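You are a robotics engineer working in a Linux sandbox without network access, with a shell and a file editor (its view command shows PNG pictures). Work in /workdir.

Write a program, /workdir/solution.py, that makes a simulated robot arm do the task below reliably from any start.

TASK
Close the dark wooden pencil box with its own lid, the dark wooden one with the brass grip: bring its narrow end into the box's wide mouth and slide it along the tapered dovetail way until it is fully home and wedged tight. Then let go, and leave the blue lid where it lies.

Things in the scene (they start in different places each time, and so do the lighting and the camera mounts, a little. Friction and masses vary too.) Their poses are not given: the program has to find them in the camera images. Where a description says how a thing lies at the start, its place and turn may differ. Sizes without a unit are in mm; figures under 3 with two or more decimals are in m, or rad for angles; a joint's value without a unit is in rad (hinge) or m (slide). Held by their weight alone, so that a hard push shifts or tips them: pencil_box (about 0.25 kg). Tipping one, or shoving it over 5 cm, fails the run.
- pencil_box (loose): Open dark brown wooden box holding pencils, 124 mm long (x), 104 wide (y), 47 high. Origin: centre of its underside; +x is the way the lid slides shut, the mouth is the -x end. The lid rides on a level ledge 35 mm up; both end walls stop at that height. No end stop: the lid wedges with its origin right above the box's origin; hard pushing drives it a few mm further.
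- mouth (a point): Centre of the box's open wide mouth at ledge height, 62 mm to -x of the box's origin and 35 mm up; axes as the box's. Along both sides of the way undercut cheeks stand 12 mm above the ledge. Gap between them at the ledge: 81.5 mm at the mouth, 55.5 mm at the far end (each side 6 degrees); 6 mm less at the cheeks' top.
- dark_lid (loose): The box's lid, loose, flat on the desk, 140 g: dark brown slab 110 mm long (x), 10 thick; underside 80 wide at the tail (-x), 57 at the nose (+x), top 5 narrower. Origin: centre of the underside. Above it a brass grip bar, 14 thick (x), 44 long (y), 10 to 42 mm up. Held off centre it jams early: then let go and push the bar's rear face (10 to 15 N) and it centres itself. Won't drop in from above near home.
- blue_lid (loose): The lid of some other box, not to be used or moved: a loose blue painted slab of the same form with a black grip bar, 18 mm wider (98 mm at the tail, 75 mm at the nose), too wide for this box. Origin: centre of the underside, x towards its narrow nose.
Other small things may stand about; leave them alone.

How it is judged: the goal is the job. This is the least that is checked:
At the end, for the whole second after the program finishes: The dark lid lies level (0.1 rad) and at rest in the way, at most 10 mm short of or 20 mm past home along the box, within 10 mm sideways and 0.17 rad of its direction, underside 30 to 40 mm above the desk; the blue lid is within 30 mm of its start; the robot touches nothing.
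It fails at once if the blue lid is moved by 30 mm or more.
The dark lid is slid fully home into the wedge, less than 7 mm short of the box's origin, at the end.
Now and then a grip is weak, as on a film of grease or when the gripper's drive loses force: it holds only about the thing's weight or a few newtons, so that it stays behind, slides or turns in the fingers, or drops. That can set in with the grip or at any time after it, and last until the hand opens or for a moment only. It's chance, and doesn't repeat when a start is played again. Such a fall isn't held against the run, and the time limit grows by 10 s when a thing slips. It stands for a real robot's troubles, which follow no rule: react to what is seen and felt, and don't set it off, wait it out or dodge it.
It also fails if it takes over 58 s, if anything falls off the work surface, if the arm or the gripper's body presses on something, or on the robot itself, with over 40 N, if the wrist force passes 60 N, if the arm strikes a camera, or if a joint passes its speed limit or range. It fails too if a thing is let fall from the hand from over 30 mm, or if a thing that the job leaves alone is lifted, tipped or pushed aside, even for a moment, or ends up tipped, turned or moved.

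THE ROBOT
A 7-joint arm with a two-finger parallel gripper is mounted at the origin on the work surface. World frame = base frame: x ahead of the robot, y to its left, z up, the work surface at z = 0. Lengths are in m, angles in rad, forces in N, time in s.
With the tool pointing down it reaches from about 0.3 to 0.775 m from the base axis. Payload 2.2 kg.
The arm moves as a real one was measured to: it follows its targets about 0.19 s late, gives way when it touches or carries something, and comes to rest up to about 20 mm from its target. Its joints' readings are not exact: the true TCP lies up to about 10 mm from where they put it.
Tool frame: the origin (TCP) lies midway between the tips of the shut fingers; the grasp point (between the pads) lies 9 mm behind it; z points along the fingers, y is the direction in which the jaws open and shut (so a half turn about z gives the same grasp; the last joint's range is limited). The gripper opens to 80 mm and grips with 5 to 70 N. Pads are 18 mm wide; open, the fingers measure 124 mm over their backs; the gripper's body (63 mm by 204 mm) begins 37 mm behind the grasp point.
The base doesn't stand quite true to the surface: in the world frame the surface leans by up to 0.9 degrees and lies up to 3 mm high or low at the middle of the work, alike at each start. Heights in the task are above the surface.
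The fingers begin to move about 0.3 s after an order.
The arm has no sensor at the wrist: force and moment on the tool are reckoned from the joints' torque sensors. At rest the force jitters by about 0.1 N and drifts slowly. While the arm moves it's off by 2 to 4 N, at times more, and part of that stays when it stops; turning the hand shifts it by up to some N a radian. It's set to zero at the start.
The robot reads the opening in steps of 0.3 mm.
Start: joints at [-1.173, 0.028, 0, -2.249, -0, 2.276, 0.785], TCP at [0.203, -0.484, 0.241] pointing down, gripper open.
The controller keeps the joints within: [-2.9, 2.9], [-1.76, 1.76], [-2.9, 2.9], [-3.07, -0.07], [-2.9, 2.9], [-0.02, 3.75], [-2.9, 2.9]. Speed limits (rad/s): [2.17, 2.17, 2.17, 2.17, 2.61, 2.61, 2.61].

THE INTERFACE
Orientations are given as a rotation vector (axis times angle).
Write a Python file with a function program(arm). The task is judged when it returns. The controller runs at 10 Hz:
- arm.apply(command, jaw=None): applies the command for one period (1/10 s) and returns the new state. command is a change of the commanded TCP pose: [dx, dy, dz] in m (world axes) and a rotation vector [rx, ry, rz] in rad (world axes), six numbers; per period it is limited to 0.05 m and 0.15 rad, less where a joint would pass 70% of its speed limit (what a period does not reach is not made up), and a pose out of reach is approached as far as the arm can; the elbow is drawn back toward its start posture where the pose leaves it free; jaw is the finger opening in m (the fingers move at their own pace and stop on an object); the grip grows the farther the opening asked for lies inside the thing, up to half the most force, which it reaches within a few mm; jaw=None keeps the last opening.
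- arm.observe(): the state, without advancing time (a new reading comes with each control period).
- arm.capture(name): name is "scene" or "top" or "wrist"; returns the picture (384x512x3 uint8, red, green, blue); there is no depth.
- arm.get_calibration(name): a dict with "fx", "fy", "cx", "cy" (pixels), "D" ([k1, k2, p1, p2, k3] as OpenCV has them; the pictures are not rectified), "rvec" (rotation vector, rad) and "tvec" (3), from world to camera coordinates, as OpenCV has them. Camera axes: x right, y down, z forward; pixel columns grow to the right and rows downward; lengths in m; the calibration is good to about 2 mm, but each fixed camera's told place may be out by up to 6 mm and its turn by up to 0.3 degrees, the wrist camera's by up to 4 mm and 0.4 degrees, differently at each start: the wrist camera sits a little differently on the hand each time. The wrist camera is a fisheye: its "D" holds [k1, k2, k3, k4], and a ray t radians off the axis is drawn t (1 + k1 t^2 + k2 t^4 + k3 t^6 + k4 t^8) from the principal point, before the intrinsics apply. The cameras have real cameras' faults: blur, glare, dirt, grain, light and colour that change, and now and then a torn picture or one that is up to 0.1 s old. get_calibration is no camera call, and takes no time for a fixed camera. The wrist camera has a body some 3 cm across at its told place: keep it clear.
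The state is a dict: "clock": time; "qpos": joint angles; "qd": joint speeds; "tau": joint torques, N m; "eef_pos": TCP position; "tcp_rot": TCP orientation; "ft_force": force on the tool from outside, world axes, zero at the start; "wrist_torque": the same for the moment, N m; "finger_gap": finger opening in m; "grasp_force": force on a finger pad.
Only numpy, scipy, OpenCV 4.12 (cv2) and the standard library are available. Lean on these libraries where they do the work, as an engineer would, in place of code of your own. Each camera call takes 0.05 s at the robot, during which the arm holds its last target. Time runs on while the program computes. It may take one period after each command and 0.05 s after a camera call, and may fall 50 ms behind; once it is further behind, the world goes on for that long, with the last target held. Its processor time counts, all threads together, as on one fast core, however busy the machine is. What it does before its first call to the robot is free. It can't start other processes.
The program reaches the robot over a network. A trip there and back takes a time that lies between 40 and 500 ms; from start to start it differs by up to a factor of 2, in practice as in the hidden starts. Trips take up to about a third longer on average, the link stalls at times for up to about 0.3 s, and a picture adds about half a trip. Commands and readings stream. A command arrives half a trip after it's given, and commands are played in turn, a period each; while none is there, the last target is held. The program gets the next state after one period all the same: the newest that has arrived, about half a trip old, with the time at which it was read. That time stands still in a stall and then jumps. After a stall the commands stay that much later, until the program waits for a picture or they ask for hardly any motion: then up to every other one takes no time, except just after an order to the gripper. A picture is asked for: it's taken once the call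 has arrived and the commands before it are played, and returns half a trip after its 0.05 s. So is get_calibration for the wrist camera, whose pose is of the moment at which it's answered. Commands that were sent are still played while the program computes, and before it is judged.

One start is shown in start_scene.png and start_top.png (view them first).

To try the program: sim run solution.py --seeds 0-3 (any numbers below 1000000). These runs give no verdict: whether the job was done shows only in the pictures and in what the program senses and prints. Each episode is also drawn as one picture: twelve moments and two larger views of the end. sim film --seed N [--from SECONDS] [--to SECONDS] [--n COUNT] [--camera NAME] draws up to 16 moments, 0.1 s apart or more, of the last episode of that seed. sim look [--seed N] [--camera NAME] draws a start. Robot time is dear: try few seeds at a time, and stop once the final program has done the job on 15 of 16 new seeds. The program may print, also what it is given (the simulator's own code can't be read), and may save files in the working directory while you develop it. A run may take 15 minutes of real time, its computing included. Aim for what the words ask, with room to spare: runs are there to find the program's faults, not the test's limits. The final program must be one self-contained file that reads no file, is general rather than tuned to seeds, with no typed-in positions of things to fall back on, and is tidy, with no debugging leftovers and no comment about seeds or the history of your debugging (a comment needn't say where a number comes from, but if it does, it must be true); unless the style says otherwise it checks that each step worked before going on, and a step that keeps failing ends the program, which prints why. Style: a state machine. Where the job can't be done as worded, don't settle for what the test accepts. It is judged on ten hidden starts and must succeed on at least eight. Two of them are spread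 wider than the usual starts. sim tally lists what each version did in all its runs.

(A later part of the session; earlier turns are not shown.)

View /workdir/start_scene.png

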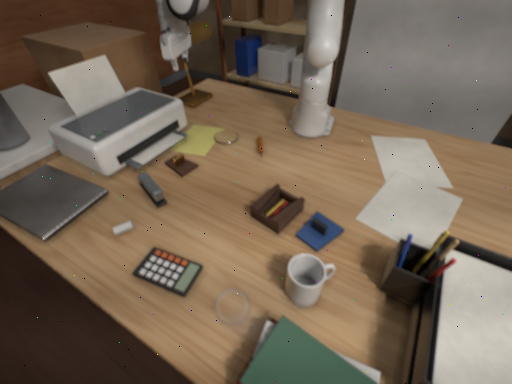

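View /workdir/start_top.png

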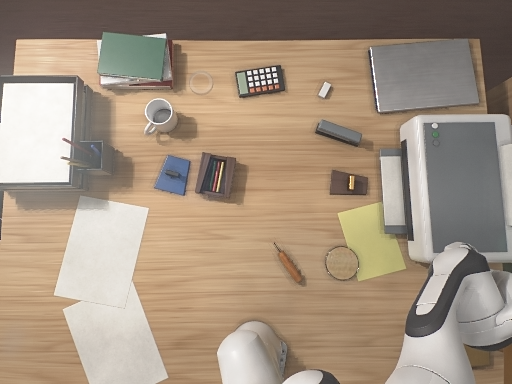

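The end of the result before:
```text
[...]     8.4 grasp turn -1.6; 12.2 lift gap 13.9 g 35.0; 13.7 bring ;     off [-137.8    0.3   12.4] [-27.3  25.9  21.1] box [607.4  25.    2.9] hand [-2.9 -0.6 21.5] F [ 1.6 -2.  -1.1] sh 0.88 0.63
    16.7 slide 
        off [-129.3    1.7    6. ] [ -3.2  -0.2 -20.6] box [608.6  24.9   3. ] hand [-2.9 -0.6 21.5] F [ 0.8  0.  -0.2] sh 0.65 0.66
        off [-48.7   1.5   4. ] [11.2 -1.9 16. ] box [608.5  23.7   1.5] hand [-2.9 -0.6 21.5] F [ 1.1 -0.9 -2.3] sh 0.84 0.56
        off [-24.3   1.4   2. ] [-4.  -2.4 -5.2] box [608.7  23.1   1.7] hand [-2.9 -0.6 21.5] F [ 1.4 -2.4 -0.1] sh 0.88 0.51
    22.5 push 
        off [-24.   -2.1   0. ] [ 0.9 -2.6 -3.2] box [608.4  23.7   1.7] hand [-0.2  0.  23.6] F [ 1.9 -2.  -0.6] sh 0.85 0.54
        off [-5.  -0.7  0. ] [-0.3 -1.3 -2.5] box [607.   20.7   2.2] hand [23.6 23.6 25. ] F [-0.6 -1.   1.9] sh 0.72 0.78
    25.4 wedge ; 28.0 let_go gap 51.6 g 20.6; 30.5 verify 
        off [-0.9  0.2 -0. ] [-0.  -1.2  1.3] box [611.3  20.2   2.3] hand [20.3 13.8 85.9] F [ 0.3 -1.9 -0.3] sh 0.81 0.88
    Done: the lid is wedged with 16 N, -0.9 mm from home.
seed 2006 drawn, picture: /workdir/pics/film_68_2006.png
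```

```bash
cd /workdir; awk 'length>120' solution.py; grep -n 'PAR\b\|print(' solution.py; md5sum solution.py; sim run solution.py --seeds 3000-3007 | sed 's/(forces smoothed.*limit)//' | grep -v printed:
```

```text
730:                print(f"{self.robot.clock:.1f} s, {trouble}")
752:        print(f"Giving up: {reason}.")
1126:        print(f"Done: the lid is wedged with {self.wedge_force:.0f} N, {-short / MM:+.1f} mm from home.")
f56f9020d4df548829e4a8f5b771eae6  solution.py
seed 3000: ran (33.87 s, 2.71 s of it while the program computed)
  peaks : {'wrist_N': 28.13, 'joint_speed': 0.45}
    Done: the lid is wedged with 15 N, -0.4 mm from home.
seed 3001: ran (35.85 s, 2.73 s of it while the program computed)
  peaks : {'wrist_N': 25.83, 'joint_speed': 0.55}
    Done: the lid is wedged with 15 N, -1.1 mm from home.
seed 3002: ran (34.93 s, 2.74 s of it while the program computed)
  peaks : {'wrist_N': 26.45, 'joint_speed': 0.42}
    Done: the lid is wedged with 18 N, -0.0 mm from home.
seed 3003: ran (33.46 s, 2.76 s of it while the program computed)
  peaks : {'wrist_N': 27.16, 'joint_speed': 0.41}
    Done: the lid is wedged with 17 N, -0.5 mm from home.
seed 3004: ran (39.83 s, 2.68 s of it while the program computed)
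  peaks : {'wrist_N': 28.44, 'joint_speed': 0.55}
    Done: the lid is wedged with 18 N, -0.6 mm from home.
seed 3005: ran (33.48 s, 2.77 s of it while the program computed)
  peaks : {'wrist_N': 25.16, 'joint_speed': 0.48}
    Done: the lid is wedged with 13 N, -0.2 mm from home.
seed 3006: ran (32.77 s, 2.68 s of it while the program computed)
  peaks : {'wrist_N': 26.49, 'joint_speed': 0.57}
    Done: the lid is wedged with 15 N, -0.4 mm from home.
seed 3007: ran (32.17 s, 2.74 s of it while the program computed)
  peaks : {'wrist_N': 25.11, 'joint_speed': 0.55}
    Done: the lid is wedged with 15 N, -0.8 mm from home.
seed 3000 drawn, picture: /workdir/pics/film_76_3000.png
seed 3001 drawn, picture: /workdir/pics/film_76_3001.png
seed 3002 drawn, picture: /workdir/pics/film_76_3002.png
seed 3003 drawn, picture: /workdir/pics/film_76_3003.png
seed 3004 drawn, picture: /workdir/pics/film_76_3004.png
seed 3005 drawn, picture: /workdir/pics/film_76_3005.png
seed 3006 drawn, picture: /workdir/pics/film_76_3006.png
seed 3007 drawn, picture: /workdir/pics/film_76_3007.png
8 run
```

```bash
cd /workdir; sim run solution.py --seeds 3008-3015 | sed 's/(forces smoothed.*limit)//' | grep -v 'printed:\|drawn'; python3 - <<'E'
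import cv2,glob,viz,numpy as np
ims=[]
for s in range(3000,3016):
    a=cv2.imread(glob.glob(f'pics/film_*_{s}.png')[0])
    t=np.hstack([a[:225,:300],a[450:675,900:],a[790:1015,170:470]]);cv2.putText(t,str(s),(4,215),0,.6,(0,255,255),2);ims.append(t)
viz.mont(ims,2)
E
```

View /workdir/m.png

```text
seed 3008: ran (34.59 s, 2.77 s of it while the program computed)
  peaks : {'wrist_N': 26.04, 'joint_speed': 0.49}
    Done: the lid is wedged with 17 N, -0.0 mm from home.
seed 3009: ran (34.94 s, 2.88 s of it while the program computed)
  peaks : {'wrist_N': 27.78, 'joint_speed': 0.45}
    Done: the lid is wedged with 20 N, -0.1 mm from home.
seed 3010: ran (33.58 s, 2.74 s of it while the program computed)
  peaks : {'wrist_N': 26.23, 'joint_speed': 0.48}
    Done: the lid is wedged with 15 N, -0.0 mm from home.
seed 3011: ran (34.02 s, 2.71 s of it while the program computed)
  peaks : {'wrist_N': 25.67, 'joint_speed': 0.51}
    Done: the lid is wedged with 16 N, -0.0 mm from home.
seed 3012: ran (32.48 s, 2.57 s of it while the program computed)
  peaks : {'wrist_N': 24.82, 'joint_speed': 0.35}
    Done: the lid is wedged with 15 N, +0.5 mm from home.
seed 3013: ran (32.88 s, 2.65 s of it while the program computed)
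  peaks : {'wrist_N': 27.5, 'joint_speed': 0.4}
    Done: the lid is wedged with 16 N, -0.2 mm from home.
seed 3014: ran (34.33 s, 2.7 s of it while the program computed)
  peaks : {'wrist_N': 24.5, 'joint_speed': 0.37}
    Done: the lid is wedged with 14 N, +0.6 mm from home.
seed 3015: ran (34.68 s, 2.73 s of it while the program computed)
  peaks : {'wrist_N': 24.42, 'joint_speed': 0.35}
    Done: the lid is wedged with 9 N, -0.2 mm from home.
8 run
```

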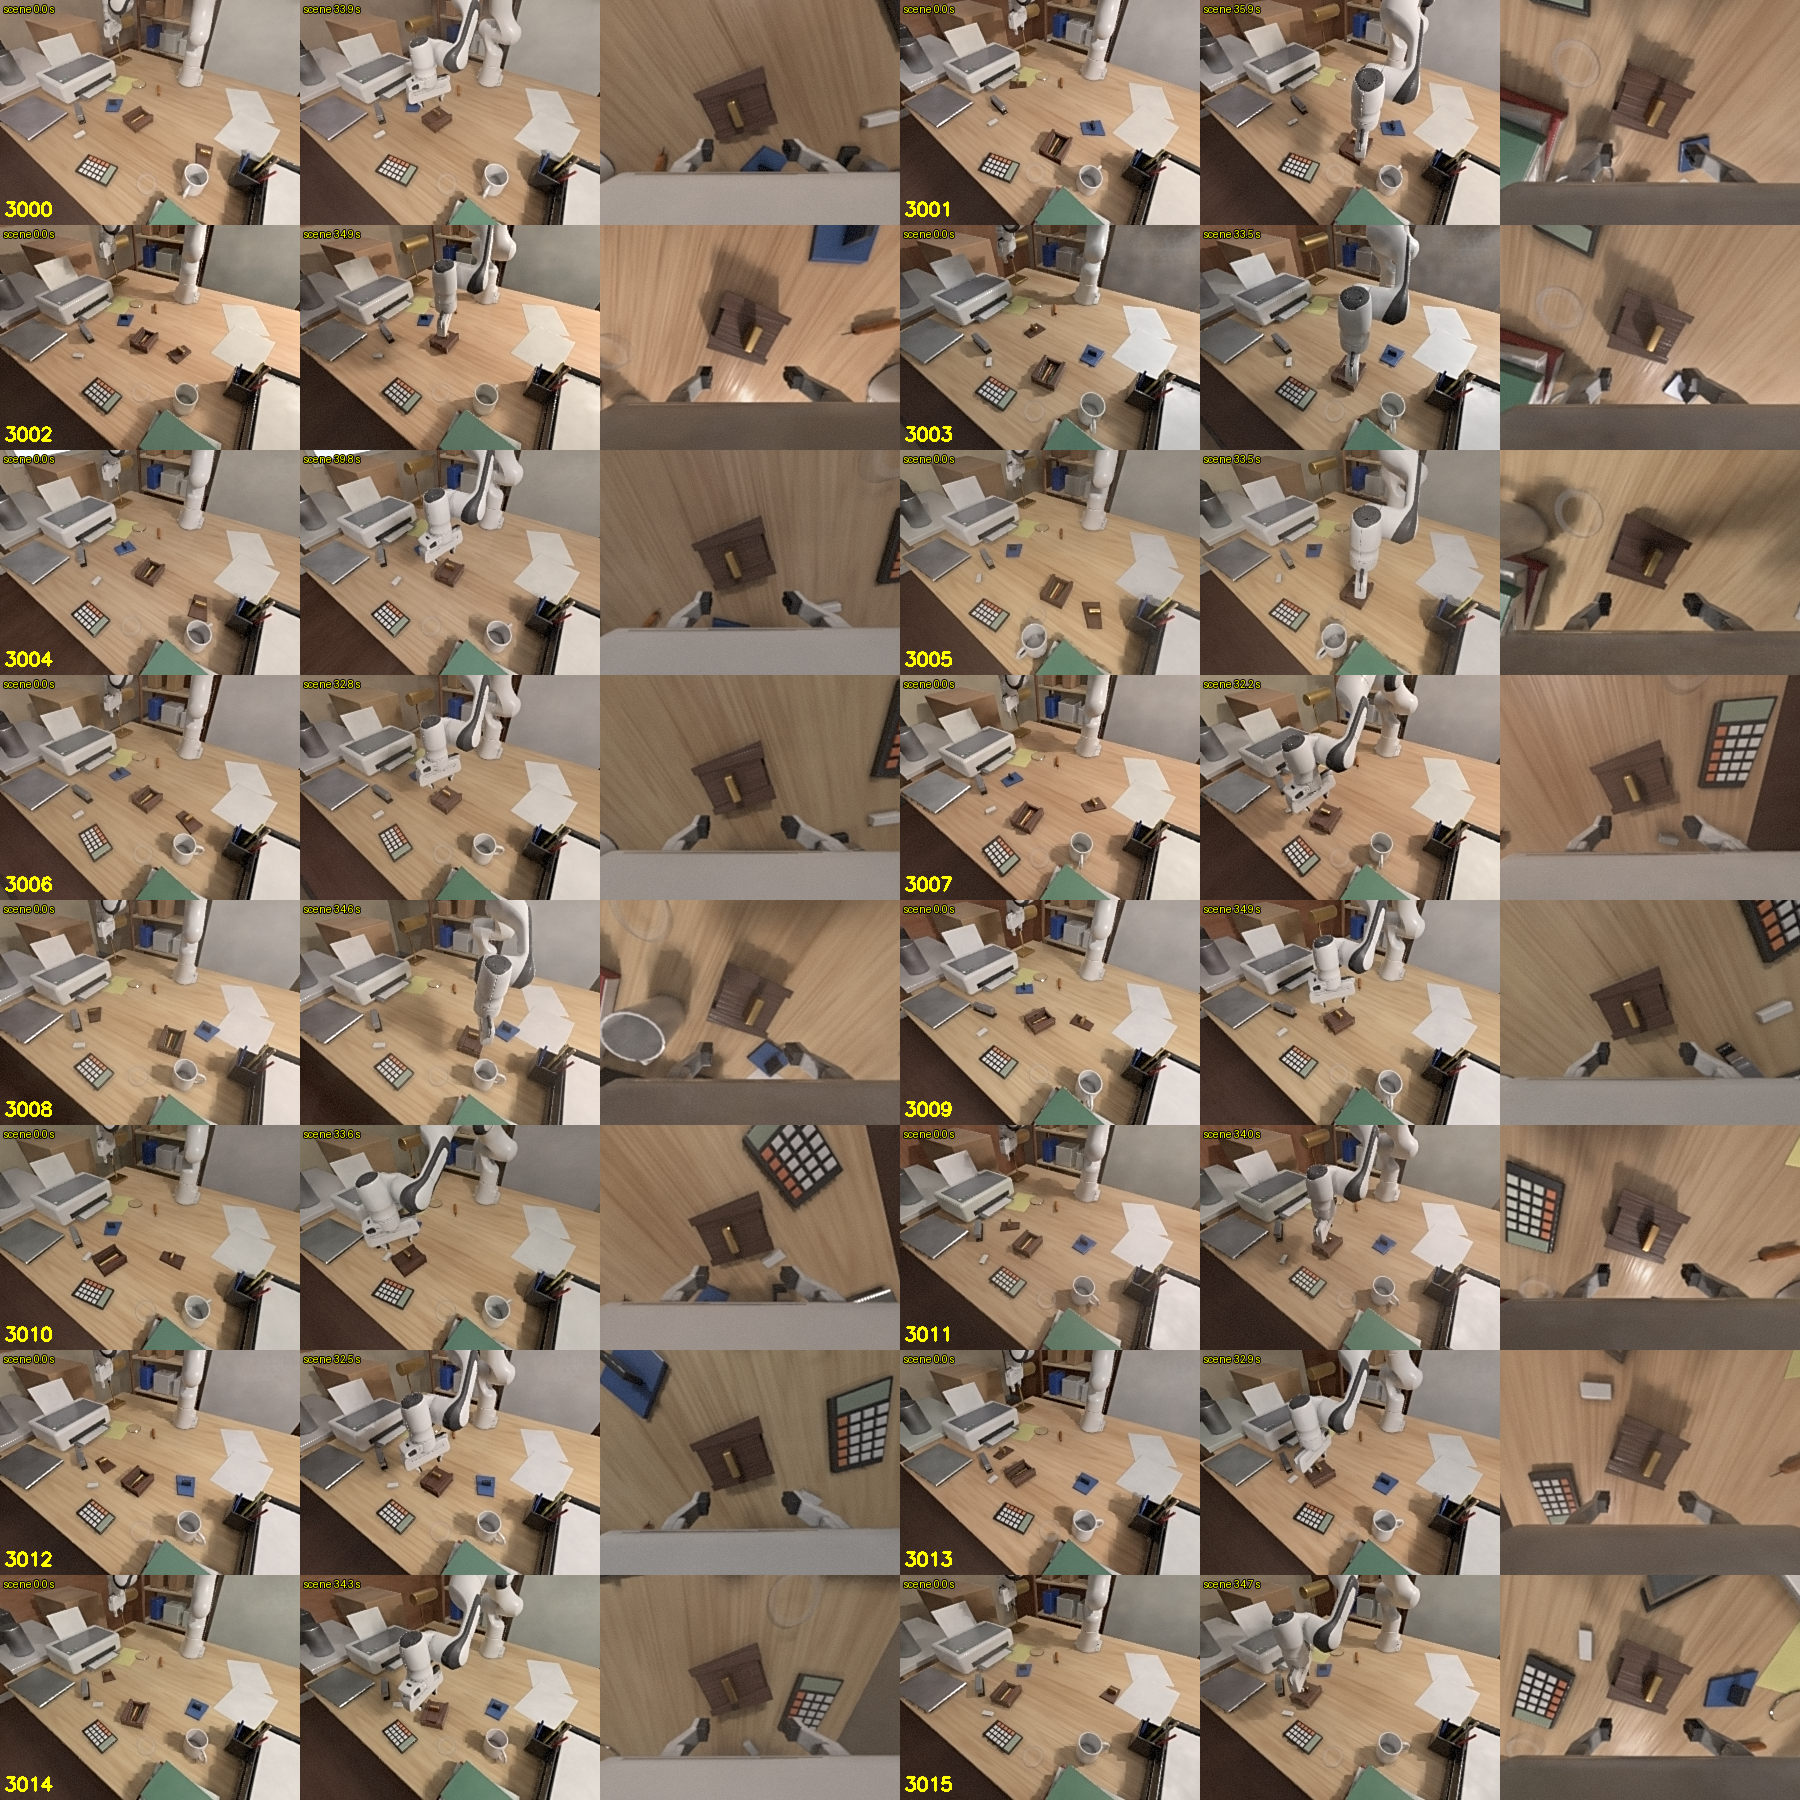

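```bash
cd /workdir; f=$(sim film --seed 3010 --from 26.5 --to 33.5 --n 6 --camera wrist | grep -o '/workdir.*png'); cp $f m.png; md5sum solution.py; sim tally | tail -12; grep -n -i 'seed\|open(\|pickle\|debug' solution.py
```

View /workdir/m.png

```text
f56f9020d4df548829e4a8f5b771eae6  solution.py
version 25, dbg.py: 1 runs, on seeds 1001; peak wrist force 3 N, highest fall 0 mm, largest shift of a thing to be left alone 0 mm
version 26, dbg.py: 1 runs, on seeds 1004; peak wrist force 2 N, highest fall 0 mm, largest shift of a thing to be left alone 0 mm
version 27, dbg.py: 1 runs, on seeds 1001; peak wrist force 30 N, highest fall 0 mm, largest shift of a thing to be left alone 0 mm
version 28, dbg.py: 1 runs, on seeds 1004; peak wrist force 25 N, highest fall 0 mm, largest shift of a thing to be left alone 0 mm
version 29, solution.py: 8 runs, on seeds 2000-2007; peak wrist force 29 N, highest fall 0 mm, largest shift of a thing to be left alone 16 mm
version 30, dbg.py: 1 runs, on seeds 2000; peak wrist force 1 N, highest fall 0 mm, largest shift of a thing to be left alone 0 mm
version 31, dbg.py: 1 runs, on seeds 2003; peak wrist force 31 N, highest fall 0 mm, largest shift of a thing to be left alone 13 mm
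version 32, dbg.py: 1 runs, on seeds 2006; peak wrist force 27 N, highest fall 0 mm, largest shift of a thing to be left alone 0 mm
version 33, dbg.py: 1 runs, on seeds 2000; peak wrist force 27 N, highest fall 0 mm, largest shift of a thing to be left alone 0 mm
version 34, dbg.py: 1 runs, on seeds 2003; peak wrist force 30 N, highest fall 0 mm, largest shift of a thing to be left alone 0 mm
version 35, dbg.py: 1 runs, on seeds 2006; peak wrist force 28 N, highest fall 0 mm, largest shift of a thing to be left alone 0 mm
version 36, solution.py as it stands: 16 runs, on seeds 3000-3015; peak wrist force 28 N, highest fall 0 mm, largest shift of a thing to be left alone 1 mm
```

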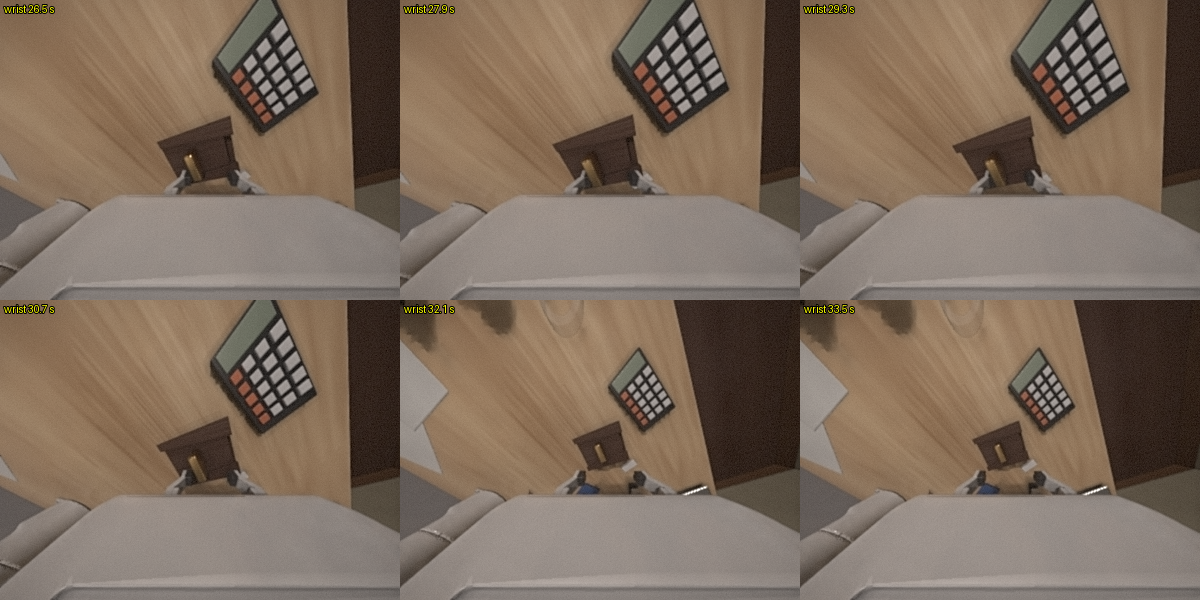

